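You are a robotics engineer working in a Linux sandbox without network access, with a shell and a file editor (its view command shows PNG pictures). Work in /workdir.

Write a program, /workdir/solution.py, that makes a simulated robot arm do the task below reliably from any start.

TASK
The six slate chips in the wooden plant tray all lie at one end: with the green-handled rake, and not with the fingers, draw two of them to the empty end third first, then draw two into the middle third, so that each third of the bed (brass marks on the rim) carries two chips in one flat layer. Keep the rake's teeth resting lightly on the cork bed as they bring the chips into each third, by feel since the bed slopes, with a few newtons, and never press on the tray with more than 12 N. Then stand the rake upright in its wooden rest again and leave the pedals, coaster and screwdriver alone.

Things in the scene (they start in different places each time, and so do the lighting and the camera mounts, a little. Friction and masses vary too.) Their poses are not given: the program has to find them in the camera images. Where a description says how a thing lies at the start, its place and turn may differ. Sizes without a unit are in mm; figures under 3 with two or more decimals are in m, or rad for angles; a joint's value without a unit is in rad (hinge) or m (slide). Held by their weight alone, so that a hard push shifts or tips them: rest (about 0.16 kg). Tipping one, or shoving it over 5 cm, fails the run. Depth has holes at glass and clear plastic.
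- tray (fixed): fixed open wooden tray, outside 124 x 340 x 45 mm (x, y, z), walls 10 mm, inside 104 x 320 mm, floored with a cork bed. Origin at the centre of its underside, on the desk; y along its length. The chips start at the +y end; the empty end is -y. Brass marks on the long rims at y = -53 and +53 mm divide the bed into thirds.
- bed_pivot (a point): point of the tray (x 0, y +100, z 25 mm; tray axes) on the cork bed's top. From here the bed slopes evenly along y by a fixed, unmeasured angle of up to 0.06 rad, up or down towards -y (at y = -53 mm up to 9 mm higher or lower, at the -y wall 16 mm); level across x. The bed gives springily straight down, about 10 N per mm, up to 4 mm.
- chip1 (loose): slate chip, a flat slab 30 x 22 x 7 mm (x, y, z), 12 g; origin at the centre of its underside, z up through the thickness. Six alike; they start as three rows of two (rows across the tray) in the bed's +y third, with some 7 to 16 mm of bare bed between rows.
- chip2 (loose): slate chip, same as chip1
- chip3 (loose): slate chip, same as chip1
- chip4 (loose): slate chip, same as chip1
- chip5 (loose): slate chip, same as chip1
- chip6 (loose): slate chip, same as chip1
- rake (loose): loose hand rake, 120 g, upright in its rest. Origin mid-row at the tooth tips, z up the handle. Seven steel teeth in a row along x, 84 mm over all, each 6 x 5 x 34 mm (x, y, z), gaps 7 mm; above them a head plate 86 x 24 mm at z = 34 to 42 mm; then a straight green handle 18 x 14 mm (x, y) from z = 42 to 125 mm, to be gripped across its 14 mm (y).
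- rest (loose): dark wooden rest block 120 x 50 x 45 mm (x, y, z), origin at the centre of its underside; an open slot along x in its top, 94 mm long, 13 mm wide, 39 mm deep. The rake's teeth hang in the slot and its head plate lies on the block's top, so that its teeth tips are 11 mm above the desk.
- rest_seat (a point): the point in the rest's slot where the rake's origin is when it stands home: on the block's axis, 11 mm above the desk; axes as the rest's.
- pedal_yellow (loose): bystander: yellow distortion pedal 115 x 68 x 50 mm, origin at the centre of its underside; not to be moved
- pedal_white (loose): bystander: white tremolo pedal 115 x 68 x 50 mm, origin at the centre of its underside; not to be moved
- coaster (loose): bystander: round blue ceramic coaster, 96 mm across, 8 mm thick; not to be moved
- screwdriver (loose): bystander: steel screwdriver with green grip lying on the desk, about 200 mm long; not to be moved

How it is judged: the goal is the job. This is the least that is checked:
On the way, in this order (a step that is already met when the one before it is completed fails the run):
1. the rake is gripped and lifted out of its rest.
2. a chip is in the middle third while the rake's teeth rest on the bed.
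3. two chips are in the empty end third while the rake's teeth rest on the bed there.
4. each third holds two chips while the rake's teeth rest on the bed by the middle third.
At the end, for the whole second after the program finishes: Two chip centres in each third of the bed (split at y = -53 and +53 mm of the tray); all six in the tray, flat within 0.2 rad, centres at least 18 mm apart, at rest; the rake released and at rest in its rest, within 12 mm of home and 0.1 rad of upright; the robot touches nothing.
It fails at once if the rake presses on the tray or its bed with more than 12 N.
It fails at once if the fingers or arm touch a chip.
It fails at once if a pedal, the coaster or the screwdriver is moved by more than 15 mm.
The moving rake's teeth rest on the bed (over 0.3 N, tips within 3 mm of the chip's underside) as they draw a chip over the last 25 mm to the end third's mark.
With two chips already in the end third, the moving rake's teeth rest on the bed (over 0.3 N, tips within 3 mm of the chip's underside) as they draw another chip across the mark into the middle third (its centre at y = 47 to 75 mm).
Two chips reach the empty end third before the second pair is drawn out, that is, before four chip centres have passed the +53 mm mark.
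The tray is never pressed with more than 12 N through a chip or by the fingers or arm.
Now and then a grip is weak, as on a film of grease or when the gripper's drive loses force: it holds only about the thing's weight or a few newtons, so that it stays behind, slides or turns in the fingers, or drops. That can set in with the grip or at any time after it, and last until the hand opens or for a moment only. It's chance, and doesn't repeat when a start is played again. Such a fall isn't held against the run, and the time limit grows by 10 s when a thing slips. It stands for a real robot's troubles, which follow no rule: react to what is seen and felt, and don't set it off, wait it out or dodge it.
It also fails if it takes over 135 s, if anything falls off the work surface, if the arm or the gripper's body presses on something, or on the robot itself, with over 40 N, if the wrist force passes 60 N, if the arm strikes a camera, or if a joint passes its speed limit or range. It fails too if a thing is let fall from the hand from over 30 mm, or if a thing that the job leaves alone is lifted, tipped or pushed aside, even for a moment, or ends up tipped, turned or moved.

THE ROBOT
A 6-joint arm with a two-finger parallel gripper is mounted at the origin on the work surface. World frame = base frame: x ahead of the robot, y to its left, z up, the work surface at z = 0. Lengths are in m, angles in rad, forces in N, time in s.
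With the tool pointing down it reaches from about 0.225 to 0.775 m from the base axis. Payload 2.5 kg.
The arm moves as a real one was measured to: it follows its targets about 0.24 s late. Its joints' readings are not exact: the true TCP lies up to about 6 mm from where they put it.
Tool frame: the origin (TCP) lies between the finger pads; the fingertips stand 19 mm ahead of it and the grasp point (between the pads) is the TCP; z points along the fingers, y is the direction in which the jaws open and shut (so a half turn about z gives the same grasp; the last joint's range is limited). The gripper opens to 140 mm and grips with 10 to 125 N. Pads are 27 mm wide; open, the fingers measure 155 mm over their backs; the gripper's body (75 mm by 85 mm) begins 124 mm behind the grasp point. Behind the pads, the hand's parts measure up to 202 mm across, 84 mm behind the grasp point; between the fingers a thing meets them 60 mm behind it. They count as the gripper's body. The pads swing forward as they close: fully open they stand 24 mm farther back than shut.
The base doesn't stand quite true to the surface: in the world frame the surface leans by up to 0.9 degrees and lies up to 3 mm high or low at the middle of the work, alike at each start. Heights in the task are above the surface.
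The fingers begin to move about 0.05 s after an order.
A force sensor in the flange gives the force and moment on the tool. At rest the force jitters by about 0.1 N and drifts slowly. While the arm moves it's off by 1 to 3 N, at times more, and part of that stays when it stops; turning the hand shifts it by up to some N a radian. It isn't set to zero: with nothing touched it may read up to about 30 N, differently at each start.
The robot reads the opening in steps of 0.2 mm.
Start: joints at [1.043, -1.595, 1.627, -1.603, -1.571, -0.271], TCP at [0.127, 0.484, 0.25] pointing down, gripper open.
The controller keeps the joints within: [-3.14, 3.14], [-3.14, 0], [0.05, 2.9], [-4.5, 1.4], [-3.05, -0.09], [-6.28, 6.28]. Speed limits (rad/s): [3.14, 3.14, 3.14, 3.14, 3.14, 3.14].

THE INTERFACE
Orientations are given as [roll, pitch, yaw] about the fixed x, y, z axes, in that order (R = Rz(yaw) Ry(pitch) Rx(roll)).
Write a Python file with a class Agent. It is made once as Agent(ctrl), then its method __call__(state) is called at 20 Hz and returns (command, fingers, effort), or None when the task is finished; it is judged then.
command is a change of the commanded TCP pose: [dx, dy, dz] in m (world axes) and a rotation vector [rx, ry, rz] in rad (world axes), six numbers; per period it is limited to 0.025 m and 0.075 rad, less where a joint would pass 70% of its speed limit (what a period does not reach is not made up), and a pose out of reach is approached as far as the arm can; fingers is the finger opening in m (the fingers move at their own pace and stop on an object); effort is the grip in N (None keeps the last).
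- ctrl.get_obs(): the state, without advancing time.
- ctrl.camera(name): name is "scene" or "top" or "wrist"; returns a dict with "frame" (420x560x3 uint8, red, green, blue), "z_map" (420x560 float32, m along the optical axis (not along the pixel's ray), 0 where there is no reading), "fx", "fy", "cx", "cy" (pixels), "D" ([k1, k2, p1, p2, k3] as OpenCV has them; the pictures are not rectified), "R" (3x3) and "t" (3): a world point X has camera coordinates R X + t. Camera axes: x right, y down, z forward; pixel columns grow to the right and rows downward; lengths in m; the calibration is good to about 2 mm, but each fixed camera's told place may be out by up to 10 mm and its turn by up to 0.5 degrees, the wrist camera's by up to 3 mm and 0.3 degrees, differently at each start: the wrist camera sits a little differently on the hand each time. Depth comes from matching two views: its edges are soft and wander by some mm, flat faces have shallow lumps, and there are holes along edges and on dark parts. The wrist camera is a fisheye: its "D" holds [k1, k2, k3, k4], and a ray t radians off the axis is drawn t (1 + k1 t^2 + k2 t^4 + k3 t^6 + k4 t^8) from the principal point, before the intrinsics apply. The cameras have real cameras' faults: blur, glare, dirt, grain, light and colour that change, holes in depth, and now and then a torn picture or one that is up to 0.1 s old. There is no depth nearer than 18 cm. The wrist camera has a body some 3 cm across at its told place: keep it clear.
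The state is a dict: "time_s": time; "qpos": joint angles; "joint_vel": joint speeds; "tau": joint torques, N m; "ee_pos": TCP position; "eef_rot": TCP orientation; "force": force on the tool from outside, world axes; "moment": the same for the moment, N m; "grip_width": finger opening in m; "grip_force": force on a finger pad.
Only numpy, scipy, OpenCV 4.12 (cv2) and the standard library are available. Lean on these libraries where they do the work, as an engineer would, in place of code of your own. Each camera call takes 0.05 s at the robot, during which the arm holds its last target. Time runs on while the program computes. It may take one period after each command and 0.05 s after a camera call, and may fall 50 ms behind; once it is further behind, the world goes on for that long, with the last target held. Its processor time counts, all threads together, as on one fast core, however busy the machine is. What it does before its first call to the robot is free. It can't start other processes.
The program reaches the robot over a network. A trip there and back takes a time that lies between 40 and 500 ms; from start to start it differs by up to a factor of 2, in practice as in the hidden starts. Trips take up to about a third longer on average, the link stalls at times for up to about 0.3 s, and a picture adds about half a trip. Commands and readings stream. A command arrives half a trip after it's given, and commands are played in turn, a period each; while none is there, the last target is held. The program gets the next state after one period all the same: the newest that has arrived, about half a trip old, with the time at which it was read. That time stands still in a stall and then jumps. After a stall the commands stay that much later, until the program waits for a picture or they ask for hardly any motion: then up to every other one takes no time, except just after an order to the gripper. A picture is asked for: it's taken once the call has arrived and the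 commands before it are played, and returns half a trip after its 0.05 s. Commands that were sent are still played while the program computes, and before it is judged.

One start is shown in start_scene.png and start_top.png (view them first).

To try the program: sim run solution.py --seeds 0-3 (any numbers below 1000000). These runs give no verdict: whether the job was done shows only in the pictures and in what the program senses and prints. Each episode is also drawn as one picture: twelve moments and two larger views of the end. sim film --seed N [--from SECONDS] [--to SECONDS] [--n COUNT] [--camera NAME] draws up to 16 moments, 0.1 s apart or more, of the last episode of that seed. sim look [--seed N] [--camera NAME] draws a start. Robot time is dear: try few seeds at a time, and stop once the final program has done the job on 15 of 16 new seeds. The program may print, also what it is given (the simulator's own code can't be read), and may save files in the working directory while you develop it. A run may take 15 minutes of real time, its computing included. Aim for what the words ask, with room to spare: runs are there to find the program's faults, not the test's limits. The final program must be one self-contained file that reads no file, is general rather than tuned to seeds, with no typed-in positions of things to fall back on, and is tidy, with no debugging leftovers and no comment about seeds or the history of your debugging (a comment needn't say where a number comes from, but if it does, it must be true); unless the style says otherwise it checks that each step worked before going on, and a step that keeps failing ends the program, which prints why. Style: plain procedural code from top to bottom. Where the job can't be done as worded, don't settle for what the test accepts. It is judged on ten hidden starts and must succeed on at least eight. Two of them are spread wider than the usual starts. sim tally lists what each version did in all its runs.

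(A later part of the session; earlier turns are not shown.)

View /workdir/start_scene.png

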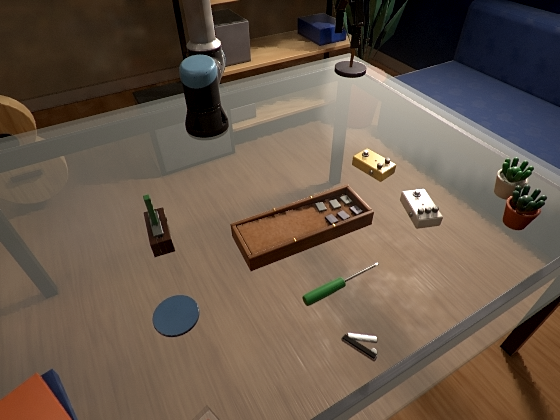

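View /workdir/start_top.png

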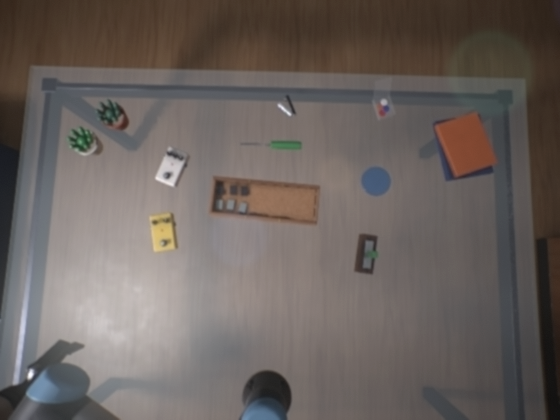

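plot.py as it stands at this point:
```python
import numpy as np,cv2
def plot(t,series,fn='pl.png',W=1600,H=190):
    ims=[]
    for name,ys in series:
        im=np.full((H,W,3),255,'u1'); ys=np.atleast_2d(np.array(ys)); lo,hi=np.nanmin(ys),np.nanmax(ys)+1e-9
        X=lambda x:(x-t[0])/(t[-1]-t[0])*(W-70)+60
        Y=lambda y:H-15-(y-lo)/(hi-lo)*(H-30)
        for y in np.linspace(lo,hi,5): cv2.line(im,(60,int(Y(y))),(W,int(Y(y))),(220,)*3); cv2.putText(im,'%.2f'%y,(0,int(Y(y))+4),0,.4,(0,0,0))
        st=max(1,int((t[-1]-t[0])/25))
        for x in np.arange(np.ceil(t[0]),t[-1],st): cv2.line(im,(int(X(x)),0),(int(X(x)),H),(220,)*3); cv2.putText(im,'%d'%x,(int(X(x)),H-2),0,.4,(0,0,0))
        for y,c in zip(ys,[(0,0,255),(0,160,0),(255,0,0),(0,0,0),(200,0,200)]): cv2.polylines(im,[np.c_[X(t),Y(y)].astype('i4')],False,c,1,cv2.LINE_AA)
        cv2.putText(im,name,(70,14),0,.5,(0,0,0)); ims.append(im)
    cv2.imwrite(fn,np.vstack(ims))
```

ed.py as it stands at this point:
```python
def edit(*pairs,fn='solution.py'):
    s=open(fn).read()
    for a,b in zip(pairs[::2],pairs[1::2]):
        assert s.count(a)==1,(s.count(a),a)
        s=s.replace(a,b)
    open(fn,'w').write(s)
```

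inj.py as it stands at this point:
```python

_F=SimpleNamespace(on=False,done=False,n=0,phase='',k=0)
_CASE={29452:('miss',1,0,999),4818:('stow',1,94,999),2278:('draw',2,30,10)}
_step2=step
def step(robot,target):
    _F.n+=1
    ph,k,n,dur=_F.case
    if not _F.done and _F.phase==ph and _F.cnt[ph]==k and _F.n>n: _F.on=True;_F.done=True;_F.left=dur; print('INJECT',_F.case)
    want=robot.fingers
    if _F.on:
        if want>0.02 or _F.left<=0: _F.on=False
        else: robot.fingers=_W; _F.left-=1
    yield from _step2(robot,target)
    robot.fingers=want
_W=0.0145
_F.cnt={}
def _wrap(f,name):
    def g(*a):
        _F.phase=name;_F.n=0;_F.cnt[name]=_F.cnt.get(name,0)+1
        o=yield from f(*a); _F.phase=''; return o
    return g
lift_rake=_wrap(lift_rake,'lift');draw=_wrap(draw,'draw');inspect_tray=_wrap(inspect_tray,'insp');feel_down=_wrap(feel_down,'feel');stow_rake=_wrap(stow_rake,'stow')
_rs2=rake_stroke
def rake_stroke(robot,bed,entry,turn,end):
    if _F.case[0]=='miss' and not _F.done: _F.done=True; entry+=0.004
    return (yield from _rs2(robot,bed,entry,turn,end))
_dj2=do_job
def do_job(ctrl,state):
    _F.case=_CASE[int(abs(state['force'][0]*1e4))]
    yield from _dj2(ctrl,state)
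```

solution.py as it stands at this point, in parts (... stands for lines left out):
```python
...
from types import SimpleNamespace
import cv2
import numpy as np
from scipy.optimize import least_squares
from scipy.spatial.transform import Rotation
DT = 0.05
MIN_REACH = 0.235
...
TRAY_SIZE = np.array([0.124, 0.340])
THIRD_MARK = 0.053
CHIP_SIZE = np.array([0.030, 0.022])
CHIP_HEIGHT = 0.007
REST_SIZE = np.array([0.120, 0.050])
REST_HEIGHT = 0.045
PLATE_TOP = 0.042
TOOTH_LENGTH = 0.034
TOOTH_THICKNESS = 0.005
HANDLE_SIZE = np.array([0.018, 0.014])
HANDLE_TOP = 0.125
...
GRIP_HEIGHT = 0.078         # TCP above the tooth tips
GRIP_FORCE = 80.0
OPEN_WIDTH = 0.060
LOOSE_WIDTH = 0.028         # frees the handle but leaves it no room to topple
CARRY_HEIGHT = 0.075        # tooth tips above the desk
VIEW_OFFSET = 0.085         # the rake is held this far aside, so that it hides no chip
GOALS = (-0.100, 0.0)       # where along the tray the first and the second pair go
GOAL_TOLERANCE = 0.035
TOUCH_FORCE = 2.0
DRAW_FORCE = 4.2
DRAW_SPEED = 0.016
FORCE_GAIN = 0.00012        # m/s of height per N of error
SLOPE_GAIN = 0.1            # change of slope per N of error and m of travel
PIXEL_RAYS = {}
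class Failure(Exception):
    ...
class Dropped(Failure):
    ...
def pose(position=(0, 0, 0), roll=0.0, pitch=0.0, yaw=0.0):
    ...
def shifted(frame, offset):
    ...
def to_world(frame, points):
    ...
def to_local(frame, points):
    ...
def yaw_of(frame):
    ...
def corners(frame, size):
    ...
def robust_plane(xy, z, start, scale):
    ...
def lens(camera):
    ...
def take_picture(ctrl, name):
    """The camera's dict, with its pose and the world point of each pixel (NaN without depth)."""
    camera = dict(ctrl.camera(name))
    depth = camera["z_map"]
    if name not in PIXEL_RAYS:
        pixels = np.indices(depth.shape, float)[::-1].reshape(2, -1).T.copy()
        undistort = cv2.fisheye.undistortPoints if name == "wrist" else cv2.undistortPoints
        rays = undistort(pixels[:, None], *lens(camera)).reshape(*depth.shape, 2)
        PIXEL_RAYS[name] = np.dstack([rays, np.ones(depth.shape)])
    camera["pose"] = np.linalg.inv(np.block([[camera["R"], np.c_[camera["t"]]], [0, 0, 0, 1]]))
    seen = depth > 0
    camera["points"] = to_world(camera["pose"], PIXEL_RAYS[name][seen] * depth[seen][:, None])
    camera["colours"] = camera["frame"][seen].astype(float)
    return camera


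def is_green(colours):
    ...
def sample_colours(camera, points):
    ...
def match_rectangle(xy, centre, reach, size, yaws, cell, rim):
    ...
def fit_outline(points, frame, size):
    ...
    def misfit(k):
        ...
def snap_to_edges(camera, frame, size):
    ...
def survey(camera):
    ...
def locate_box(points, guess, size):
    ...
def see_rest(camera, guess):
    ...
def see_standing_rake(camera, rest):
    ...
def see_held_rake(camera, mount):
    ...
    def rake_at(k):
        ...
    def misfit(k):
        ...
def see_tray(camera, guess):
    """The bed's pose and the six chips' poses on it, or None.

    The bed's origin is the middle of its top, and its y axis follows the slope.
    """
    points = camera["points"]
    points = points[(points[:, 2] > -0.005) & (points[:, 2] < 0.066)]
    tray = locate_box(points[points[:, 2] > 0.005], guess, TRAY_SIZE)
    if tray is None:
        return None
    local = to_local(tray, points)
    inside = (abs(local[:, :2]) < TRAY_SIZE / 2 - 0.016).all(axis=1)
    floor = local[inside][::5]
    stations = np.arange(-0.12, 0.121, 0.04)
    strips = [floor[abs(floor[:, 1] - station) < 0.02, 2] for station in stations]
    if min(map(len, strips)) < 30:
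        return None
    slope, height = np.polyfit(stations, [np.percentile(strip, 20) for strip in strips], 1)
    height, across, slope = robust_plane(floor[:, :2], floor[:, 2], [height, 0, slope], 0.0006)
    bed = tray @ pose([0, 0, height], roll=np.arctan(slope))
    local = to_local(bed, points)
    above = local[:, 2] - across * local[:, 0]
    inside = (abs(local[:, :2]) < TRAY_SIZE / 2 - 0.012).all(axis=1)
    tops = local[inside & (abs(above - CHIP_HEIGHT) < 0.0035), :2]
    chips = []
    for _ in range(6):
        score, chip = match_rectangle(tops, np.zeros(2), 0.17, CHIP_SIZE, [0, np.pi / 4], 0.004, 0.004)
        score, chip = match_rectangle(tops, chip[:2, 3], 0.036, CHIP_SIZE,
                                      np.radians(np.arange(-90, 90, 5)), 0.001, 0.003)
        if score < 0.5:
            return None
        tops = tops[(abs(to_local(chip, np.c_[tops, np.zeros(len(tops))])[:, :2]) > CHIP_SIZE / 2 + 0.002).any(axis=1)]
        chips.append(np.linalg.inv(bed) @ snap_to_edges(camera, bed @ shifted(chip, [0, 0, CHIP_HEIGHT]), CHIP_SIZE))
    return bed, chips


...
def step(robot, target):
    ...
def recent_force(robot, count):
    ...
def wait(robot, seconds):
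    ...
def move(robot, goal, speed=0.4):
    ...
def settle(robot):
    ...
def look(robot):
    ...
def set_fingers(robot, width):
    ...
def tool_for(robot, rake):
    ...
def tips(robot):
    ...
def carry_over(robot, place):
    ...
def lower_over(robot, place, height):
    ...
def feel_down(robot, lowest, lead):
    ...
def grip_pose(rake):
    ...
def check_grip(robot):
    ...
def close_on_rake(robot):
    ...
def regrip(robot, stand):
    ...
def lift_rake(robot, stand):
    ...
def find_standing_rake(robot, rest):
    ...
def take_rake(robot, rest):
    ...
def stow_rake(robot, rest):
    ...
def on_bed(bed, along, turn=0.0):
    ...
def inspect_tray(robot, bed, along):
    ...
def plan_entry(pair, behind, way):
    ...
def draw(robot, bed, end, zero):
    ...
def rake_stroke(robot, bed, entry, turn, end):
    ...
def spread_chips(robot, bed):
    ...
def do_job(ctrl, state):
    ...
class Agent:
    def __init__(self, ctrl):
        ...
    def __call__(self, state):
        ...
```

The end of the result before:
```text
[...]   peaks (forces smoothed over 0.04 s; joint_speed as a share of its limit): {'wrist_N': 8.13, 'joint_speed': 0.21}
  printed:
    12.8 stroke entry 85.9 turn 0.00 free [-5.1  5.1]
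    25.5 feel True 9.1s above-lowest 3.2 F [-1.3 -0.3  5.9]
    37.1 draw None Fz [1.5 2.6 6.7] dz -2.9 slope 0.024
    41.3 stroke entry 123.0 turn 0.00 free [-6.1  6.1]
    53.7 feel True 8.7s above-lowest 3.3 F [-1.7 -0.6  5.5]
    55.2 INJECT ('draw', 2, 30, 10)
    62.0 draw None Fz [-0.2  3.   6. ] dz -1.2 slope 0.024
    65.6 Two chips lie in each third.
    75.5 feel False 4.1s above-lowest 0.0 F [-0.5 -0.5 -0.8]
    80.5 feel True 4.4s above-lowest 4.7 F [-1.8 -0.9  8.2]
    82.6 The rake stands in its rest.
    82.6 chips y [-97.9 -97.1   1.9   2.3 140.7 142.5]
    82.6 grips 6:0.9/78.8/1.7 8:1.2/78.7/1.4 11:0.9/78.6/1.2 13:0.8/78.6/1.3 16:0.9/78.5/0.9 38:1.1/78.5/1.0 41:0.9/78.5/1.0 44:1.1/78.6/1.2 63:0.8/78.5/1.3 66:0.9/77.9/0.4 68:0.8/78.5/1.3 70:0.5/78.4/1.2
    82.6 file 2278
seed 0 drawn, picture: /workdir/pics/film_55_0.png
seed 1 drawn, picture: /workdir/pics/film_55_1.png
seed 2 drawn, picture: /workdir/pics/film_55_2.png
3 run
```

```bash
cd /workdir; sed -i "s/('stow',1,94,999)/('stow',1,78,999)/" inj.py; cat solution.py dbg.py inj.py > inj_dev.py; sim run inj_dev.py --seeds 1 | tail -12; sed -n '/^# -* moving/,$p' solution.py
```

```text
    50.8 feel True 7.5s above-lowest 4.1 F [-1.9 -0.6  6.6]
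    58.4 draw None Fz [2.1 3.  7.2] dz -1.0 slope -0.014
    61.9 Two chips lie in each third.
    67.1 INJECT ('stow', 1, 78, 999)
    72.3 feel False 4.2s above-lowest 0.0 F [ 0.5  0.7 -0. ]
    86.5 feel False 13.6s above-lowest -0.0 F [-0.4  0.2  0.4]
    88.6 The rake stands in its rest.
    88.6 chips y [-98.3 -97.9   1.9   2.3 142.9 143.9]
    88.6 grips 6:-1.9/78.4/0.6 7:-1.9/78.4/0.6 11:-1.9/78.5/0.8 13:-1.9/78.5/0.9 16:-1.6/78.6/0.8 37:-2.1/78.3/0.4 40:-1.9/78.4/0.7 42:-1.6/78.2/0.1 60:-1.8/78.5/0.7 62:-1.9/78.3/0.5 65:-2.1/78.4/0.6 67:-1.5/78.4/0.7
    88.6 file 4818
seed 1 drawn, picture: /workdir/pics/film_56_1.png
1 run
# ---------------------------------------------------------------- moving and feeling

def step(robot, target):
    """Command one period, and keep the forces of new readings."""
    turn = Rotation.from_matrix(target[:3, :3] @ robot.target[:3, :3].T).as_rotvec()
    command = np.r_[target[:3, 3] - robot.target[:3, 3], turn]
    robot.target = target
    state = yield command, robot.fingers, GRIP_FORCE
    robot.fresh = state["time_s"] > robot.state["time_s"]
    robot.state = state
    if robot.fresh:
        robot.forces.append(state["force"])


def recent_force(robot, count):
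    return np.mean(robot.forces[-count:], axis=0)


def wait(robot, seconds):
    for _ in range(round(seconds / DT)):
        yield from step(robot, robot.target)


def move(robot, goal, speed=0.4):
    """Move the TCP smoothly, on an arc around the base."""
    start = robot.target
    ends = np.array([[np.hypot(*p[:2]), np.arctan2(p[1], p[0]), p[2]] for p in (start[:3, 3], goal[:3, 3])])
    ends[1, 0] = max(ends[1, 0], MIN_REACH)
    turn = Rotation.from_matrix(goal[:3, :3] @ start[:3, :3].T).as_rotvec()
    distance = np.linalg.norm((ends[1] - ends[0]) * [1, ends[:, 0].max(), 1])
    seconds = max(1.5 * distance / speed, np.sqrt(6 * distance / 0.8), 1.3 * np.linalg.norm(turn))
    for phase in np.linspace(0, 1, int(seconds / DT) + 3)[1:]:
        share = phase ** 2 * (3 - 2 * phase)
        radius, bearing, height = ends[0] + share * (ends[1] - ends[0])
        target = pose([radius * np.cos(bearing), radius * np.sin(bearing), height])
        target[:3, :3] = Rotation.from_rotvec(share * turn).as_matrix() @ start[:3, :3]
        yield from step(robot, target)


def settle(robot):
    """Wait until the readings show the arm standing at its target."""
    track = []
    for _ in range(60):
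        yield from step(robot, robot.target)
        if robot.fresh:
            track.append(robot.state["ee_pos"])
        if len(track) > 4 and np.linalg.norm(track[-1] - track[-5]) < 0.00008 \
                and np.linalg.norm(track[-1] - robot.target[:3, 3]) < 0.003:
            return
    raise Failure("the arm does not arrive at its target")


def look(robot):
    """A wrist picture, taken once the arm has caught up."""
    yield from wait(robot, 0.45)
    return take_picture(robot.ctrl, "wrist")


def set_fingers(robot, width):
    """Open or shut the fingers and wait until they have stopped."""
    robot.fingers = width
    for _ in range(50):
        yield from step(robot, robot.target)
        opening = robot.state["grip_width"]
        if abs(opening - width) < 0.002 or (width == 0 and robot.state["grip_force"] > GRIP_FORCE / 2):
            break
    yield from wait(robot, 0.15)


def tool_for(robot, rake):
    """The TCP pose that puts the held rake at the given pose."""
    return rake @ np.linalg.inv(robot.grip)


def tips(robot):
    """The pose the held rake is commanded to."""
    return robot.target @ robot.grip


def carry_over(robot, place):
    """Bring the rake to carrying height, straight above the given pose."""
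    yield from move(robot, tool_for(robot, shifted(place, [0, 0, CARRY_HEIGHT - place[2, 3]])))


def lower_over(robot, place, height):
    """Lower the tips to a height above the given pose; a rake that has slid lower is not raised."""
    height = min(height, tips(robot)[2, 3] - place[2, 3])
    yield from move(robot, tool_for(robot, shifted(place, [0, 0, height])), speed=0.12)


def feel_down(robot, lowest, lead):
    """Lower the rake until it bears on something or its tips are at the height `lowest`.

    The target is never more than `lead` below the last reading, which bounds the force
    however late the readings are. Returns (touched, the force reading without contact).
    """
    yield from settle(robot)
    first = len(robot.forces) - 5
    while True:
        zero = np.median(robot.forces[first:][-60:], axis=0)
        room = tips(robot)[2, 3] - lowest
        if recent_force(robot, 2)[2] - zero[2] > TOUCH_FORCE or room < 1e-6:
            yield from settle(robot)
            touched = recent_force(robot, 5)[2] - zero[2] > TOUCH_FORCE
            if touched or room < 1e-6:
                return touched, zero
        slack = robot.target[2, 3] - (robot.state["ee_pos"][2] - lead)
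        yield from step(robot, shifted(robot.target, [0, 0, -np.clip(slack, 0, min(lead / 8, room))]))


# ---------------------------------------------------------------- holding the rake

def grip_pose(rake):
    """The TCP pose for gripping the rake at the given pose."""
    return rake @ pose([0, 0, GRIP_HEIGHT], roll=np.pi)


def check_grip(robot):
    """Measure the rake's pose in the fingers. Returns (picture, whether it has slipped)."""
    for _ in range(3):
        camera = yield from look(robot)
        grip = see_held_rake(camera, robot.mount)
        if grip is not None:
            break
    else:
        raise Dropped("the rake is no longer in the fingers")
    # The pads centre the handle, so an offset along y is the camera's and is the same each time.
    robot.offsets.append(grip[1, 3])
    grip[1, 3] = np.median(robot.offsets)
    if robot.seated is None:
        robot.seated = grip
    turned = abs(grip[0, 2] - robot.seated[0, 2]) > 0.04
    slid = abs(grip[2, 3] - robot.seated[2, 3]) > 0.002
    robot.grip = grip if turned else pose(grip[:3, 3], roll=np.pi)
    return camera, turned or slid or robot.state["grip_force"] < GRIP_FORCE / 2


def close_on_rake(robot):
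    """Shut the fingers on the standing rake and note where it sits. Returns whether they met the handle."""
    yield from set_fingers(robot, 0)
    if abs(robot.state["grip_width"] - HANDLE_SIZE[1]) > 0.005:
        return False
    robot.seated = None
    yield from check_grip(robot)
    return True


def regrip(robot, stand):
    """Stand the rake at the given pose and take it afresh; the loosened pads keep it from toppling."""
    yield from lower_over(robot, stand, 0.002)
    yield from feel_down(robot, stand[2, 3] - 0.004, 0.0009)
    yield from set_fingers(robot, LOOSE_WIDTH)
    yield from move(robot, grip_pose(stand), speed=0.1)
    yield from wait(robot, 0.3)
    if not (yield from close_on_rake(robot)):
        raise Dropped("the fingers did not close on the handle again")


def lift_rake(robot, stand):
    """Lift the rake from where it stands, making sure over the first stretch that it comes along."""
    for _ in range(4):
        yield from move(robot, tool_for(robot, shifted(stand, [0, 0, 0.018])), speed=0.08)
        _, slipped = yield from check_grip(robot)
        if not slipped:
            yield from carry_over(robot, stand)
            return
        print("The rake slipped in the fingers: gripping it again.")
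        yield from regrip(robot, stand)
    raise Failure("the rake keeps slipping when it is lifted")


def find_standing_rake(robot, rest):
    """Look at the rest from above. Returns the poses of the rest and of the rake in it."""
    above = grip_pose(pose([*rest[:2, 3], 0.110], yaw=yaw_of(rest)))
    yield from move(robot, above)
    for _ in range(3):
        camera = yield from look(robot)
        found = see_rest(camera, rest)
        rake = None if found is None else see_standing_rake(camera, found)
        if rake is not None:
            return found, rake
    raise Dropped("the rake is not seen standing in its rest")


def take_rake(robot, rest):
    """Take the rake out of its rest. Returns the rest's measured pose."""
    for _ in range(3):
        rest, rake = yield from find_standing_rake(robot, rest)
        yield from move(robot, grip_pose(rake), speed=0.2)
        yield from wait(robot, 0.3)
        if (yield from close_on_rake(robot)):
            yield from lift_rake(robot, tips(robot))
            return rest
        yield from set_fingers(robot, OPEN_WIDTH)
    raise Failure("the fingers do not close on the handle")


def stow_rake(robot, rest):
    """Stand the rake in its rest, let go and check it from above."""
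    for _ in range(3):
        yield from carry_over(robot, rest @ pose([-0.1, 0, 0]))
        camera, _ = yield from check_grip(robot)
        found = see_rest(camera, rest)
        if found is None:
            continue
        rest = found
        top = rest[2, 3]
        yield from move(robot, tool_for(robot, shifted(rest, [0, 0, 0.018])))
        yield from check_grip(robot)
        yield from lower_over(robot, rest, 0.003)
        blocked, _ = yield from feel_down(robot, top - 0.004, 0.002)
        if blocked:
            print("The teeth missed the slot: looking again.")
            yield from carry_over(robot, rest)
            continue
        yield from lower_over(robot, rest, 0.002 - TOOTH_LENGTH)
        yield from feel_down(robot, top - TOOTH_LENGTH - 0.006, 0.0007)
        yield from set_fingers(robot, OPEN_WIDTH)
        yield from find_standing_rake(robot, rest)
        return
    raise Failure("the rake does not go into its rest")


# ---------------------------------------------------------------- raking

def on_bed(bed, along, turn=0.0):
    """The pose of the upright rake with its teeth on the bed at y = along."""
    return pose(to_world(bed, [0, along, 0]), yaw=yaw_of(bed) + turn)


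def inspect_tray(robot, bed, along):
    """Look down on the bed at y = along. Returns the bed, the chips and whether the rake has slipped."""
    view = on_bed(bed, along) @ pose([-VIEW_OFFSET, 0, 0])
    for _ in range(3):
        yield from carry_over(robot, view)
        camera, slipped = yield from check_grip(robot)
        found = see_tray(camera, bed)
        if found is not None:
            return *found, slipped
        view = view @ pose([-0.012, 0, 0])
    raise Failure("the tray and its six chips are not seen")


def plan_entry(pair, behind, way):
    """Where the teeth fit best behind the pair: (y on the bed, turn of the row)."""
    front = np.vstack([corners(chip, CHIP_SIZE) for chip in pair])
    back = np.vstack([corners(chip, CHIP_SIZE) for chip in behind])
    options = []
    for turn in np.linspace(-0.06, 0.06, 13):
        normal = way * np.array([-np.sin(turn), np.cos(turn), 0])
        start = (front @ normal).max()
        gap = min((back @ normal).min() - start, 0.014)
        options.append((gap - 0.015 * abs(turn), way * (start + gap / 2), turn))
    return max(options)[1:]


def draw(robot, bed, end, zero):
    """Slide the teeth along the bed to y = end, holding the force; stop early if they jam or sink away.

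    The slope that was seen is only a first guess, as the bed gives: the force that is felt
    corrects both the height and the slope.
    """
    distance = end - to_local(bed, tips(robot)[:3, 3])[1]
    direction = np.sign(distance) * bed[:3, 1]
    left, speed, extra_slope = abs(distance), 0.0, 0.0
    while left > 0.0002:
        force = recent_force(robot, 3) - zero
        if np.linalg.norm(force[:2]) > 7 or to_local(bed, tips(robot)[:3, 3])[2] < -0.009:
            break
        error = force[2] - DRAW_FORCE
        wanted = DRAW_SPEED * np.clip(2.5 - abs(error) / 1.5, 0, 1)
        speed += np.clip(min(wanted, np.sqrt(0.06 * left)) - speed, -0.04 * DT, 0.02 * DT)
        travel = speed * DT
        rise = extra_slope * travel
        if robot.fresh:
            rise += FORCE_GAIN * error * DT
            extra_slope = np.clip(extra_slope + SLOPE_GAIN * error * travel, -0.015, 0.015)
        left -= travel
        yield from step(robot, shifted(robot.target, direction * travel + [0, 0, rise]))
    yield from wait(robot, 0.3)


def rake_stroke(robot, bed, entry, turn, end):
    """Lower the teeth at y = entry, draw them to y = end and lift the rake. Returns whether they reached the bed."""
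    stand = on_bed(bed, entry, turn)
    yield from carry_over(robot, stand)
    yield from lower_over(robot, stand, CHIP_HEIGHT + 0.012)
    yield from check_grip(robot)
    yield from lower_over(robot, stand, CHIP_HEIGHT + 0.002)
    touched, zero = yield from feel_down(robot, stand[2, 3] - 0.005, 0.0009)
    if tips(robot)[2, 3] > stand[2, 3] + CHIP_HEIGHT / 2 - 0.001:
        yield from lift_rake(robot, shifted(stand, [0, 0, CHIP_HEIGHT]))
        return False
    if touched:
        yield from draw(robot, bed, end, zero)
        back = np.sign(entry - end) * 0.003 * bed[:3, 1]
        yield from move(robot, shifted(robot.target, back + [0, 0, 0.002]))
    yield from lift_rake(robot, on_bed(bed, to_local(bed, tips(robot)[:3, 3])[1], turn))
    return True


def spread_chips(robot, bed):
    """Draw pairs of chips along the bed until each third holds two."""
    view = 0.0
    bed, chips, slipped = yield from inspect_tray(robot, bed, view)
    way = np.sign(sum(chip[1, 3] for chip in chips))
    misses = 0
    for _ in range(12):
        chips.sort(key=lambda chip: way * chip[1, 3])
        places = way * np.array([chip[1, 3] for chip in chips])
        if slipped:
            print("The rake slipped in the fingers: standing it on bare bed to grip it again.")
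            bounds = np.r_[-TRAY_SIZE[1] / 2, places, TRAY_SIZE[1] / 2]
            widest = np.diff(bounds).argmax()
            stand = on_bed(bed, way * bounds[widest:widest + 2].mean())
            yield from carry_over(robot, stand)
            yield from regrip(robot, stand)
            yield from lift_rake(robot, stand)
        due = [i for i in (0, 1) if places[2 * i + 1] > GOALS[i] + GOAL_TOLERANCE]
        if not due:
            if list(np.histogram(places, [-1, -THIRD_MARK, THIRD_MARK, 1])[0]) != [2, 2, 2]:
                raise Failure("a chip was drawn too far")
            return
        first = 2 * due[0]
        entry, turn = plan_entry(chips[first:first + 2], chips[first + 2:], way)
        if abs(entry - view) > 0.008:
            view = entry    # a gap is measured best from straight above
        else:
            nudge = way * (0, -0.0012, 0.0012, -0.0022, 0.0022)[misses]
            end = way * (GOALS[due[0]] + (CHIP_SIZE[1] + TOOTH_THICKNESS) / 2)
            if (yield from rake_stroke(robot, bed, entry + nudge, turn, end)):
                misses = 0
                view = plan_entry(chips[2:4], chips[4:], way)[0] if first == 0 else 0.0
            else:
                print("The teeth came down on a chip: aiming again.")
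                misses += 1
                if misses == 5:
                    raise Failure("the teeth do not find the gap behind the chips")
        bed, chips, slipped = yield from inspect_tray(robot, bed, view)
    raise Failure("the chips do not come to lie two in each third")


def do_job(ctrl, state):
    robot = SimpleNamespace(
        ctrl=ctrl, state=state, fresh=True, forces=[state["force"]], fingers=OPEN_WIDTH,
        target=pose(state["ee_pos"], *state["eef_rot"]),
        mount=None,     # the wrist camera's pose in the tool's frame
        grip=None,      # the rake's pose in the tool's frame
        seated=None,    # the same, as seen when the fingers shut
        offsets=[])     # the rake's y in the tool's frame, as seen so far
    try:
        robot.mount = np.linalg.inv(robot.target) @ take_picture(ctrl, "wrist")["pose"]
        for name in ("top", "top", "scene"):
            found = survey(take_picture(ctrl, name))
            if found is not None:
                break
        else:
            raise Failure("the tray and the rake are not found")
        tray, rest = found
        rest = yield from take_rake(robot, rest)
        try:
            yield from spread_chips(robot, tray)
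            print("Two chips lie in each third.")
        except Dropped:
            raise
        except Failure as reason:
            print(f"Giving up on the chips: {reason}.")
        yield from stow_rake(robot, rest)
        print("The rake stands in its rest.")
    except Failure as reason:
        print(f"Stopped: {reason}.")


class Agent:
    def __init__(self, ctrl):
        self.ctrl = ctrl
        self.job = None

    def __call__(self, state):
        try:
            if self.job is None:
                self.job = do_job(self.ctrl, state)
                return next(self.job)
            return self.job.send(state)
        except StopIteration:
            return None
```

```bash
cd /workdir; python3 -c "
import pickle,numpy as np
from plot import plot
L=pickle.load(open('d/r_4818.pkl','rb'))[1];L=L[(L[:,1]>66)&(L[:,1]<87)]
plot(L[:,1],[('z',L[:,[4,7]].T*1e3),('F',(L[:,8:11]-L[0,8:11]).T),('err',np.clip((L[:,7]-L[:,4])*1e3,-.5,1.3)),('w',L[:,14]*1e3)])"
```

View /workdir/pl.png

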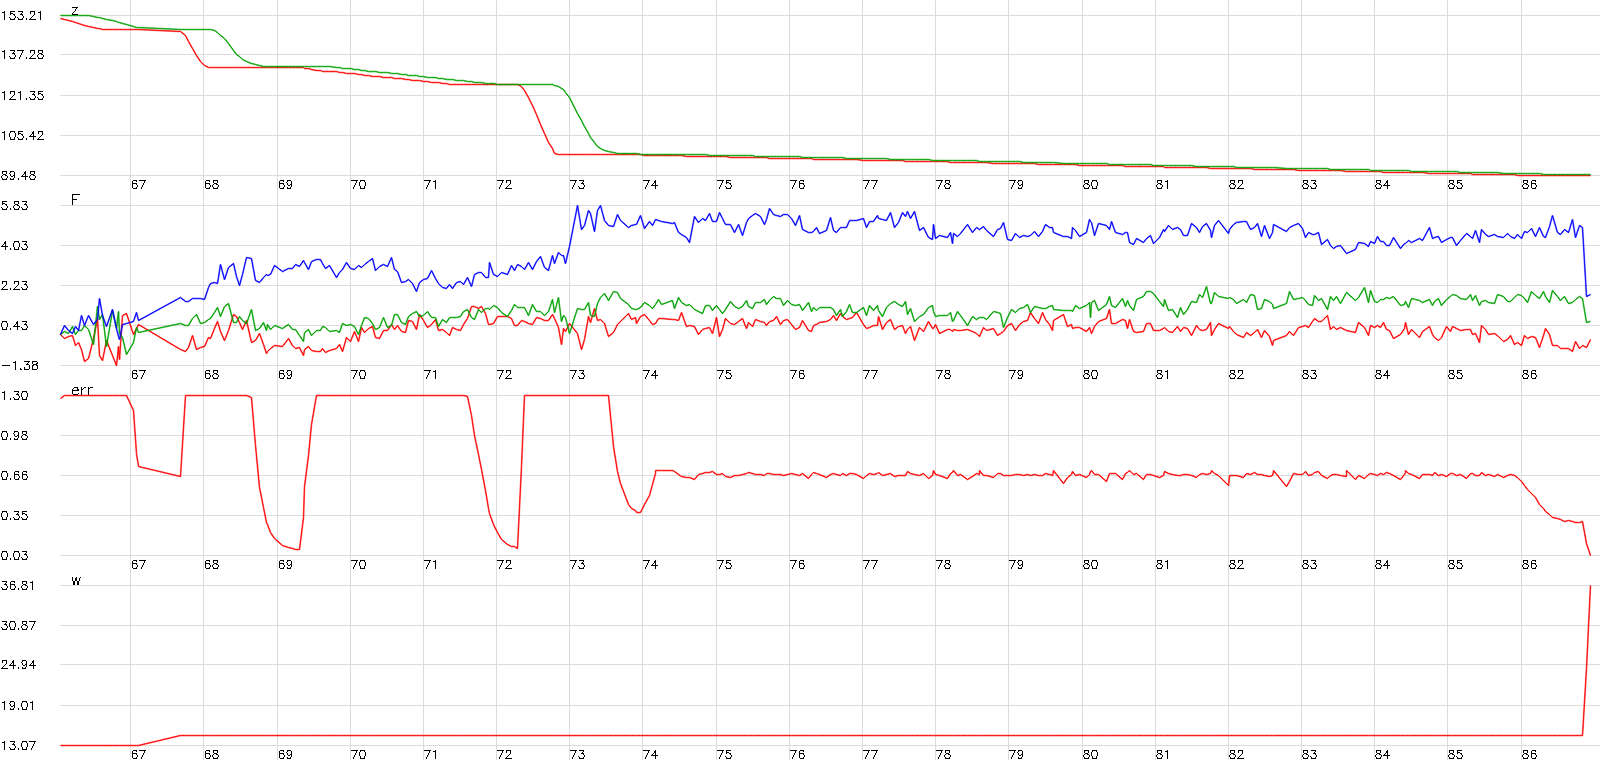

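```bash
cd /workdir; python3 - <<'E'
from ed import edit
edit('''    while True:
        zero =''','''    for _ in range(round(20 / DT)):
        zero =''',
'''min(lead / 8, room))]))
''','''min(lead / 8, room))]))
    raise Failure("the rake neither goes down nor is felt to touch")
''',
'''    while left > 0.0002:
        force = recent_force(robot, 3) - zero
''','''    felt = []
    while left > 0.0002:
        force = recent_force(robot, 3) - zero
        felt.append(force[2])
''',
'''[0, 0, rise]))
    yield from wait(robot, 0.3)
''','''[0, 0, rise]))
    yield from wait(robot, 0.3)
    if felt:
        print(f"Drew {1000 * (abs(distance) - left):.0f} mm with {min(felt):.1f} to {max(felt):.1f} N on the bed.")
''',
'''                raise Failure("a chip was drawn too far")
''','''                raise Failure("a chip was drawn too far")
            print("Two chips lie in each third, at y =", ", ".join(f"{1000 * y:.0f}" for y in places), "mm.")
''','''            print("Two chips lie in each third.")
''','',
'''    """The camera's dict, with its pose and the world point of each pixel (NaN without depth)."""''','''    """The camera's dict, with its pose and the world points and colours of the pixels that have depth."""''',
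'''        tops = tops[(abs(to_local(chip, np.c_[tops, np.zeros(len(tops))])[:, :2]) > CHIP_SIZE / 2 + 0.002).any(axis=1)]
        chips.append(np.linalg.inv(bed) @ snap_to_edges(camera, bed @ shifted(chip, [0, 0, CHIP_HEIGHT]), CHIP_SIZE))
''','''        tops = tops[(abs(to_local(chip, tops)[:, :2]) > CHIP_SIZE / 2 + 0.002).any(axis=1)]
        face = snap_to_edges(camera, bed @ shifted(chip, [0, 0, CHIP_HEIGHT]), CHIP_SIZE)
        chips.append(np.linalg.inv(bed) @ face)
''','< 0.0035), :2]','< 0.0035)]',
'''        score, chip = match_rectangle(tops, np.zeros(2), 0.17,''','''        _, chip = match_rectangle(tops[:, :2], np.zeros(2), 0.17,''',
'match_rectangle(tops, chip[:2, 3]','match_rectangle(tops[:, :2], chip[:2, 3]',
'''    """The bed's pose and the six chips' poses on it, or None.''','''    """The bed's pose and, in its frame, the poses of the six chips' top faces; or None.''',
'''    """Lower the teeth at y = entry, draw them to y = end and lift the rake. Returns whether they reached the bed."""''',
'''    """Lower the teeth at y = entry, draw them to y = end and lift. Returns False if they landed on a chip."""''',
'''    way = np.sign(sum(chip[1, 3] for chip in chips))
''','''    way = np.sign(sum(chip[1, 3] for chip in chips))    # which end of the bed the chips start at
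''',
'''def do_job(ctrl, state):
''','''# ---------------------------------------------------------------- the job

def do_job(ctrl, state):
''')
E
awk 'length>118' solution.py; sim run solution.py --seeds 200-207
```

```text
    face = (abs(y - middle) < 0.004) & (x > -0.012) & (x < 0.025) & (z > level + 0.008) & (z < min(0.02, level + 0.07))
seed 200: ran (80.08 s, 1.08 s of it while the program computed)
  peaks (forces smoothed over 0.04 s; joint_speed as a share of its limit): {'wrist_N': 7.9, 'joint_speed': 0.24}
  printed:
    Drew 172 mm with 2.0 to 6.2 N on the bed.
    Drew 110 mm with 2.1 to 6.2 N on the bed.
    Two chips lie in each third, at y = -96, -95, 2, 4, 142, 143 mm.
    The rake stands in its rest.
seed 201: ran (88.6 s, 1.02 s of it while the program computed)
  peaks (forces smoothed over 0.04 s; joint_speed as a share of its limit): {'wrist_N': 7.49, 'joint_speed': 0.25}
  printed:
    Drew 172 mm with 1.5 to 6.3 N on the bed.
    Drew 108 mm with 1.5 to 6.5 N on the bed.
    Two chips lie in each third, at y = -100, -99, 0, 1, 140, 141 mm.
    The rake stands in its rest.
seed 202: ran (80.45 s, 1.1 s of it while the program computed)
  peaks (forces smoothed over 0.04 s; joint_speed as a share of its limit): {'wrist_N': 11.43, 'joint_speed': 0.25}
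  printed:
    Drew 172 mm with 1.6 to 6.3 N on the bed.
    Drew 111 mm with 2.0 to 5.8 N on the bed.
    Two chips lie in each third, at y = -99, -95, 3, 3, 142, 143 mm.
    The rake stands in its rest.
seed 203: ran (103.19 s, 1.02 s of it while the program computed)
  peaks (forces smoothed over 0.04 s; joint_speed as a share of its limit): {'wrist_N': 9.12, 'joint_speed': 0.19}
  printed:
    The rake slipped in the fingers: standing it on bare bed to grip it again.
    Drew 173 mm with 1.6 to 6.8 N on the bed.
    Drew 109 mm with 1.8 to 6.9 N on the bed.
    Two chips lie in each third, at y = -97, -96, 3, 3, 143, 144 mm.
    The rake stands in its rest.
seed 204: ran (81.68 s, 1.02 s of it while the program computed)
  peaks (forces smoothed over 0.04 s; joint_speed as a share of its limit): {'wrist_N': 6.32, 'joint_speed': 0.19}
  printed:
    Drew 172 mm with 2.0 to 6.6 N on the bed.
    Drew 108 mm with 2.2 to 6.3 N on the bed.
    Two chips lie in each third, at y = -97, -96, 2, 3, 141, 143 mm.
    The rake stands in its rest.
seed 205: ran (91.84 s, 1.07 s of it while the program computed)
  peaks (forces smoothed over 0.04 s; joint_speed as a share of its limit): {'wrist_N': 7.65, 'joint_speed': 0.24}
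  printed:
    Drew 173 mm with 2.0 to 6.2 N on the bed.
    Drew 111 mm with 1.9 to 5.9 N on the bed.
    Two chips lie in each third, at y = -98, -94, 3, 4, 143, 145 mm.
    The rake stands in its rest.
seed 206: ran (91.32 s, 1.08 s of it while the program computed)
  peaks (forces smoothed over 0.04 s; joint_speed as a share of its limit): {'wrist_N': 9.55, 'joint_speed': 0.19}
  printed:
    Drew 174 mm with 1.5 to 6.4 N on the bed.
    Drew 111 mm with 1.9 to 5.3 N on the bed.
    Two chips lie in each third, at y = -97, -96, 2, 4, 144, 145 mm.
    The rake stands in its rest.
seed 207: ran (88.06 s, 1.07 s of it while the program computed)
  peaks (forces smoothed over 0.04 s; joint_speed as a share of its limit): {'wrist_N': 8.49, 'joint_speed': 0.21}
  printed:
    The rake slipped in the fingers: gripping it again.
    Drew 172 mm with 1.7 to 6.1 N on the bed.
    Drew 109 mm with 2.0 to 6.1 N on the bed.
    Two chips lie in each third, at y = -98, -97, 2, 2, 144, 145 mm.
    The rake stands in its rest.
seed 200 drawn, picture: /workdir/pics/film_64_200.png
seed 201 drawn, picture: /workdir/pics/film_64_201.png
seed 202 drawn, picture: /workdir/pics/film_64_202.png
seed 203 drawn, picture: /workdir/pics/film_64_203.png
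seed 204 drawn, picture: /workdir/pics/film_64_204.png
seed 205 drawn, picture: /workdir/pics/film_64_205.png
seed 206 drawn, picture: /workdir/pics/film_64_206.png
seed 207 drawn, picture: /workdir/pics/film_64_207.png
8 run
```

```bash
cd /workdir; sim film --seed 203 --from 7 --to 29.5 --n 16 --camera wrist; sim film --seed 207 --from 6 --to 19 --n 8 --camera wrist; ls -t pics | head -3
```

```text
picture: /workdir/pics/part_0_203.png
picture: /workdir/pics/part_1_207.png
part_1_207.png
part_0_203.png
film_64_207.png
```

View /workdir/pics/part_0_203.png

View /workdir/pics/part_1_207.png

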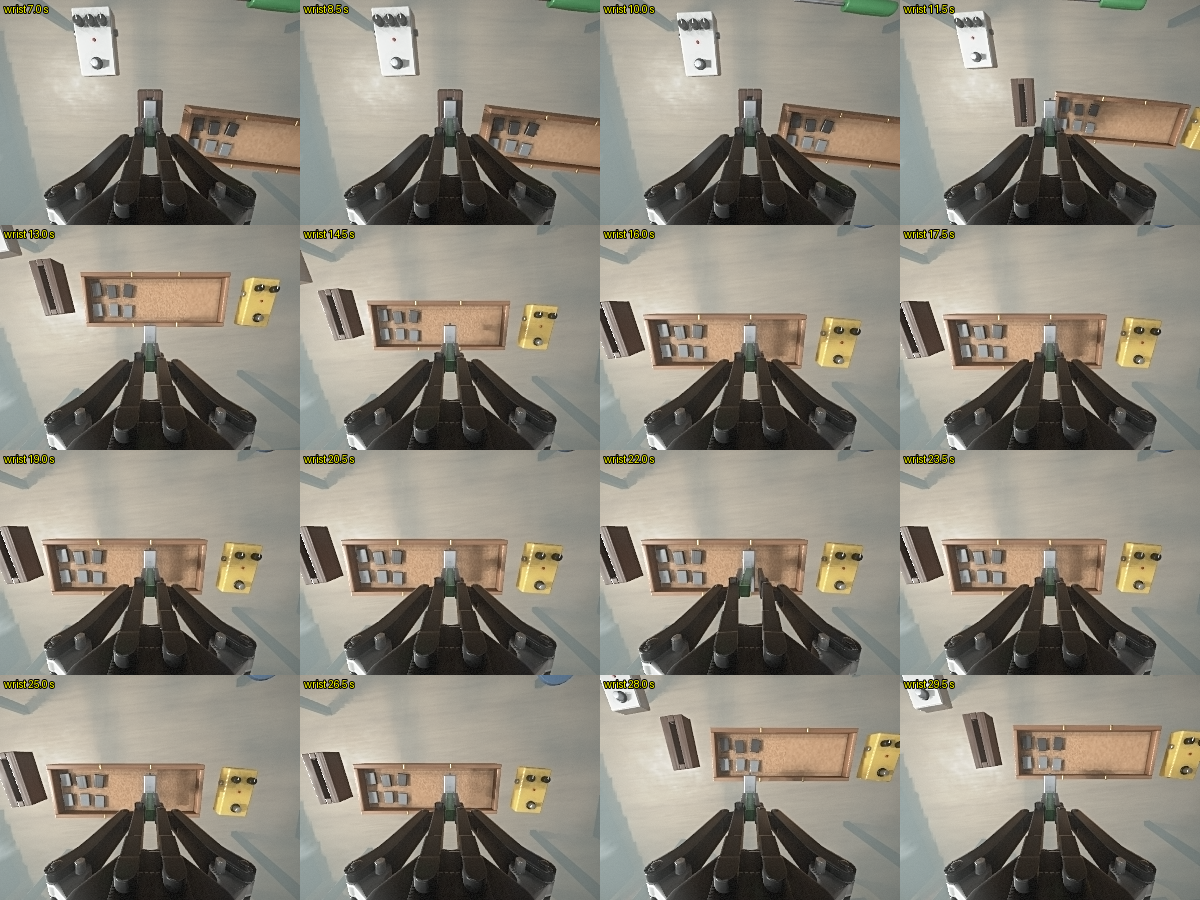

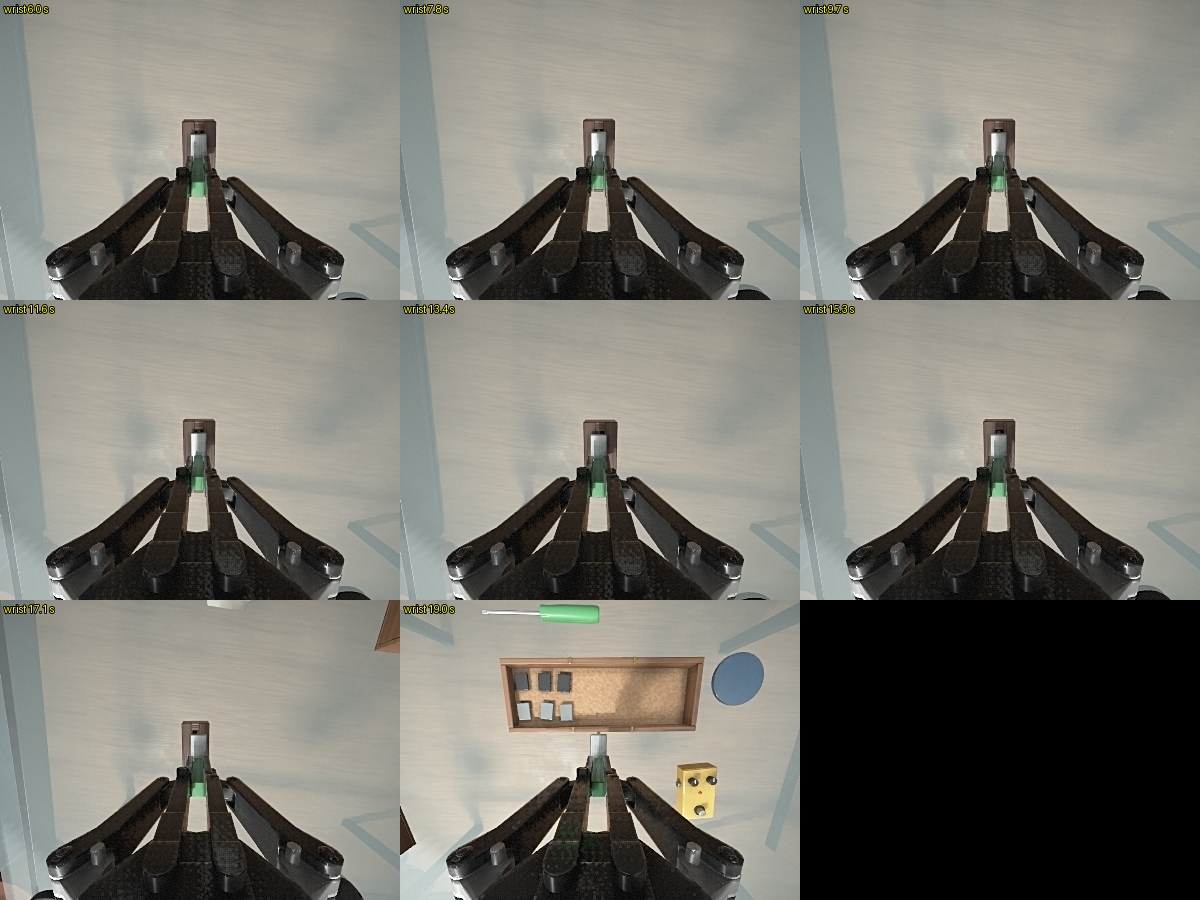

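```bash
cd /workdir; sim run solution.py --seeds 208-215 | grep -v drawn; python3 -c "
import cv2,glob,numpy as np
ims=[]
for s in range(200,216):
    im=cv2.imread(glob.glob(f'pics/film_*_{s}.png')[-1]); a=im[675:,600:][60:330,60:540]; cv2.putText(a,str(s),(3,18),0,.6,(0,255,255),2); ims.append(a)
cv2.imwrite('m.png',np.vstack([np.hstack(ims[i:i+4]) for i in range(0,16,4)]))"; sim tally solution.py
```

View /workdir/m.png

```text
seed 208: ran (81.78 s, 1.07 s of it while the program computed)
  peaks (forces smoothed over 0.04 s; joint_speed as a share of its limit): {'wrist_N': 11.92, 'joint_speed': 0.21}
  printed:
    Drew 173 mm with 1.6 to 6.2 N on the bed.
    Drew 112 mm with 1.7 to 6.1 N on the bed.
    Two chips lie in each third, at y = -98, -96, 2, 3, 144, 145 mm.
    The rake stands in its rest.
seed 209: ran (83.26 s, 1.03 s of it while the program computed)
  peaks (forces smoothed over 0.04 s; joint_speed as a share of its limit): {'wrist_N': 7.15, 'joint_speed': 0.2}
  printed:
    Drew 172 mm with 1.3 to 6.1 N on the bed.
    Drew 111 mm with 2.1 to 6.1 N on the bed.
    Two chips lie in each third, at y = -96, -96, 3, 3, 144, 144 mm.
    The rake stands in its rest.
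seed 210: ran (97.82 s, 1.05 s of it while the program computed)
  peaks (forces smoothed over 0.04 s; joint_speed as a share of its limit): {'wrist_N': 6.64, 'joint_speed': 0.22}
  printed:
    The rake slipped in the fingers: gripping it again.
    Drew 173 mm with 1.9 to 5.7 N on the bed.
    Drew 109 mm with 2.2 to 5.6 N on the bed.
    Two chips lie in each third, at y = -99, -97, 1, 3, 142, 142 mm.
    The rake stands in its rest.
seed 211: ran (84.11 s, 1.08 s of it while the program computed)
  peaks (forces smoothed over 0.04 s; joint_speed as a share of its limit): {'wrist_N': 6.93, 'joint_speed': 0.17}
  printed:
    Drew 173 mm with 1.6 to 6.5 N on the bed.
    Drew 111 mm with 2.1 to 6.0 N on the bed.
    Two chips lie in each third, at y = -97, -96, 2, 3, 144, 145 mm.
    The rake stands in its rest.
seed 212: ran (80.67 s, 1.05 s of it while the program computed)
  peaks (forces smoothed over 0.04 s; joint_speed as a share of its limit): {'wrist_N': 11.87, 'joint_speed': 0.24}
  printed:
    Drew 171 mm with 1.8 to 5.6 N on the bed.
    Drew 109 mm with 2.0 to 5.1 N on the bed.
    Two chips lie in each third, at y = -95, -95, 2, 3, 145, 145 mm.
    The rake stands in its rest.
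seed 213: ran (90.23 s, 1.06 s of it while the program computed)
  peaks (forces smoothed over 0.04 s; joint_speed as a share of its limit): {'wrist_N': 9.39, 'joint_speed': 0.18}
  printed:
    Drew 172 mm with 1.7 to 5.6 N on the bed.
    Drew 110 mm with 1.8 to 5.5 N on the bed.
    Two chips lie in each third, at y = -98, -97, 2, 2, 144, 145 mm.
    The rake stands in its rest.
seed 214: ran (82.76 s, 1.1 s of it while the program computed)
  peaks (forces smoothed over 0.04 s; joint_speed as a share of its limit): {'wrist_N': 9.48, 'joint_speed': 0.22}
  printed:
    Drew 173 mm with 1.2 to 6.4 N on the bed.
    Drew 109 mm with 1.9 to 5.7 N on the bed.
    Two chips lie in each third, at y = -98, -98, 0, 2, 144, 144 mm.
    The rake stands in its rest.
seed 215: ran (78.56 s, 1.06 s of it while the program computed)
  peaks (forces smoothed over 0.04 s; joint_speed as a share of its limit): {'wrist_N': 8.19, 'joint_speed': 0.21}
  printed:
    Drew 173 mm with 1.8 to 5.9 N on the bed.
    Drew 111 mm with 2.5 to 6.0 N on the bed.
    Two chips lie in each third, at y = -97, -97, 1, 2, 142, 142 mm.
    The rake stands in its rest.
8 run
version 1, p0.py: 2 runs, on seeds 0-1; peak wrist force 0 N, highest fall 0 mm, largest shift of a thing to be left alone 0 mm
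version 2, p1.py: 3 runs, on seeds 0-2; peak wrist force 5 N, highest fall 0 mm, largest shift of a thing to be left alone 0 mm
version 3, dev.py: 4 runs, on seeds 0-3; peak wrist force 18 N, highest fall 0 mm, largest shift of a thing to be left alone 0 mm
version 4, p2.py: 1 runs, on seeds 1; peak wrist force 5 N, highest fall 0 mm, largest shift of a thing to be left alone 0 mm
version 5, dev.py: 8 runs, on seeds 4-11; peak wrist force 10 N, highest fall 0 mm, largest shift of a thing to be left alone 0 mm
version 6, inj_dev.py: 4 runs, on seeds 0-3; peak wrist force 12 N, highest fall 2 mm, largest shift of a thing to be left alone 0 mm
version 7, p3.py: 30 runs, on seeds 100-129; peak wrist force 0 N, highest fall 0 mm, largest shift of a thing to be left alone 0 mm
version 8, inj_dev.py: 3 runs, on seeds 0-2; peak wrist force 13 N, highest fall 0 mm, largest shift of a thing to be left alone 0 mm
version 9, inj_dev.py: 1 runs, on seeds 1; peak wrist force 5 N, highest fall 25 mm, largest shift of a thing to be left alone 0 mm
version 10, solution.py as it stands: 16 runs, on seeds 200-215; peak wrist force 12 N, highest fall 0 mm, largest shift of a thing to be left alone 0 mm
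```

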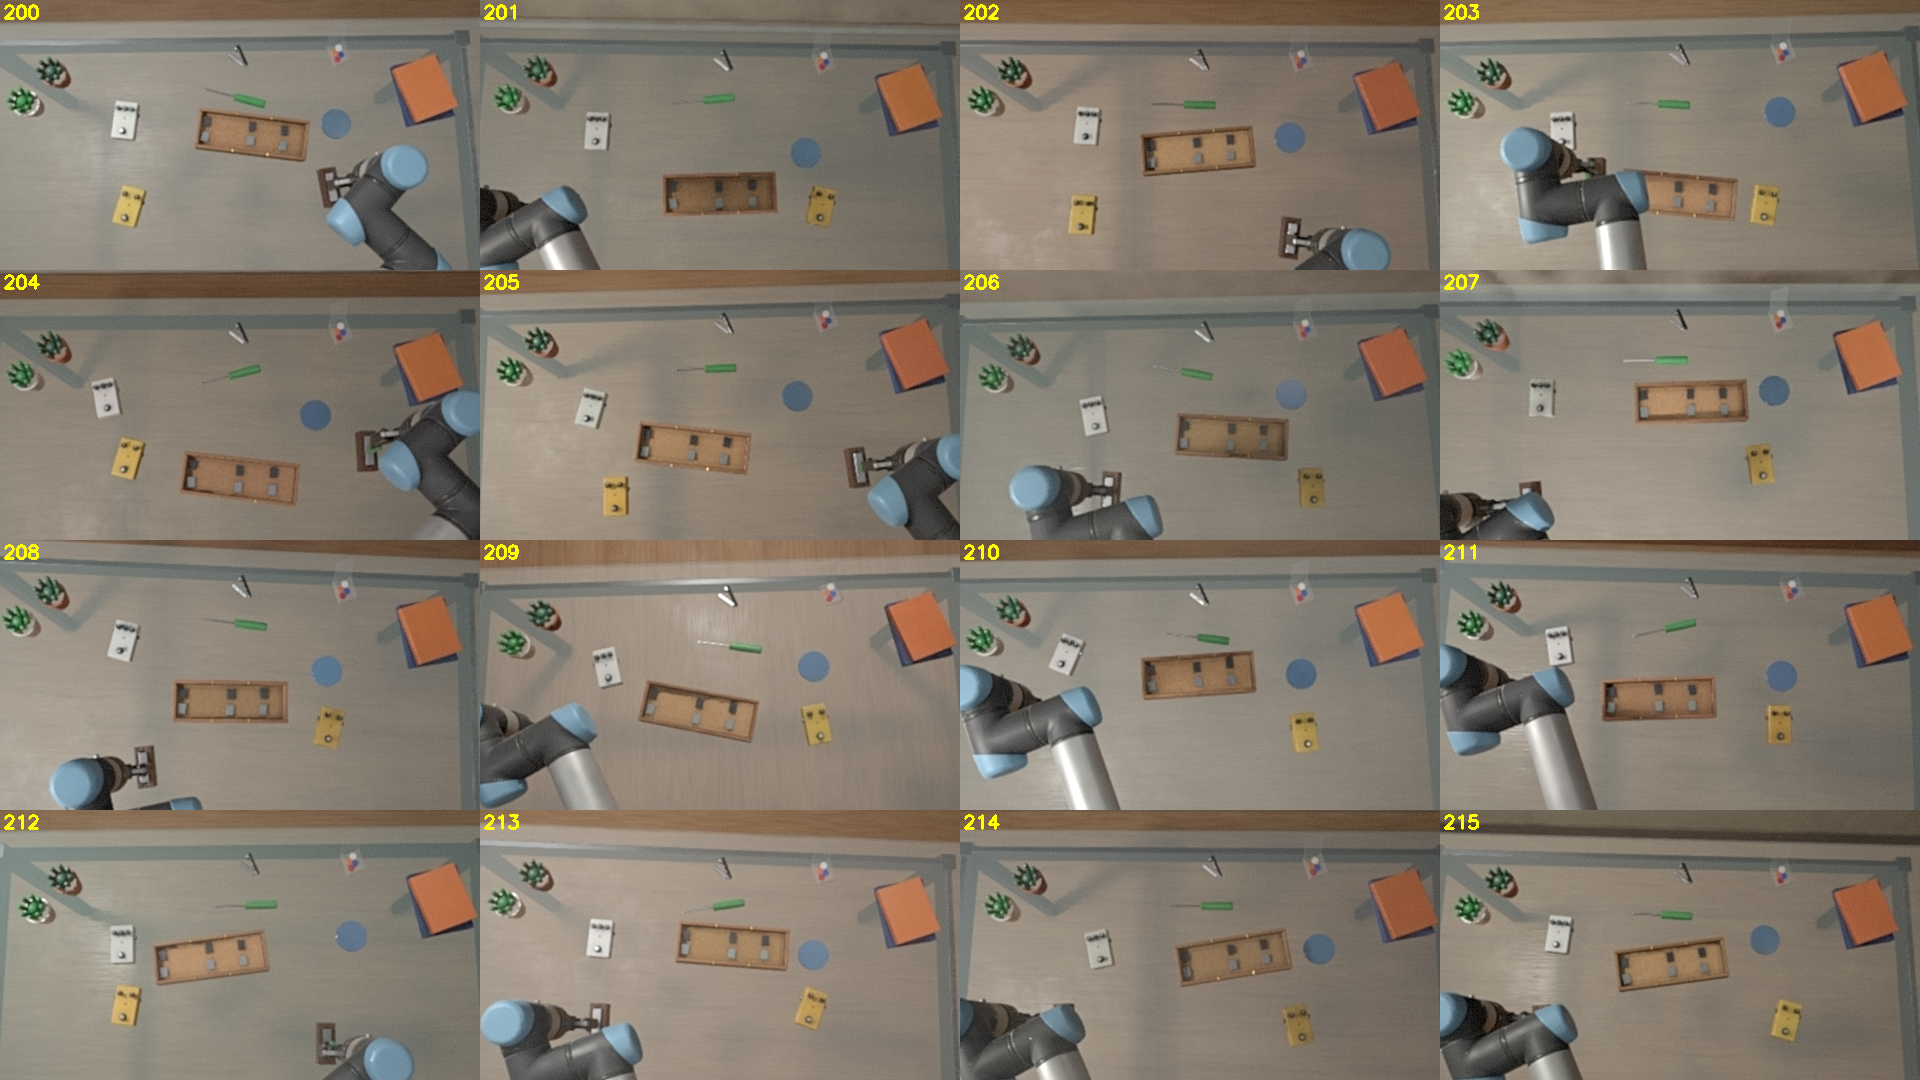

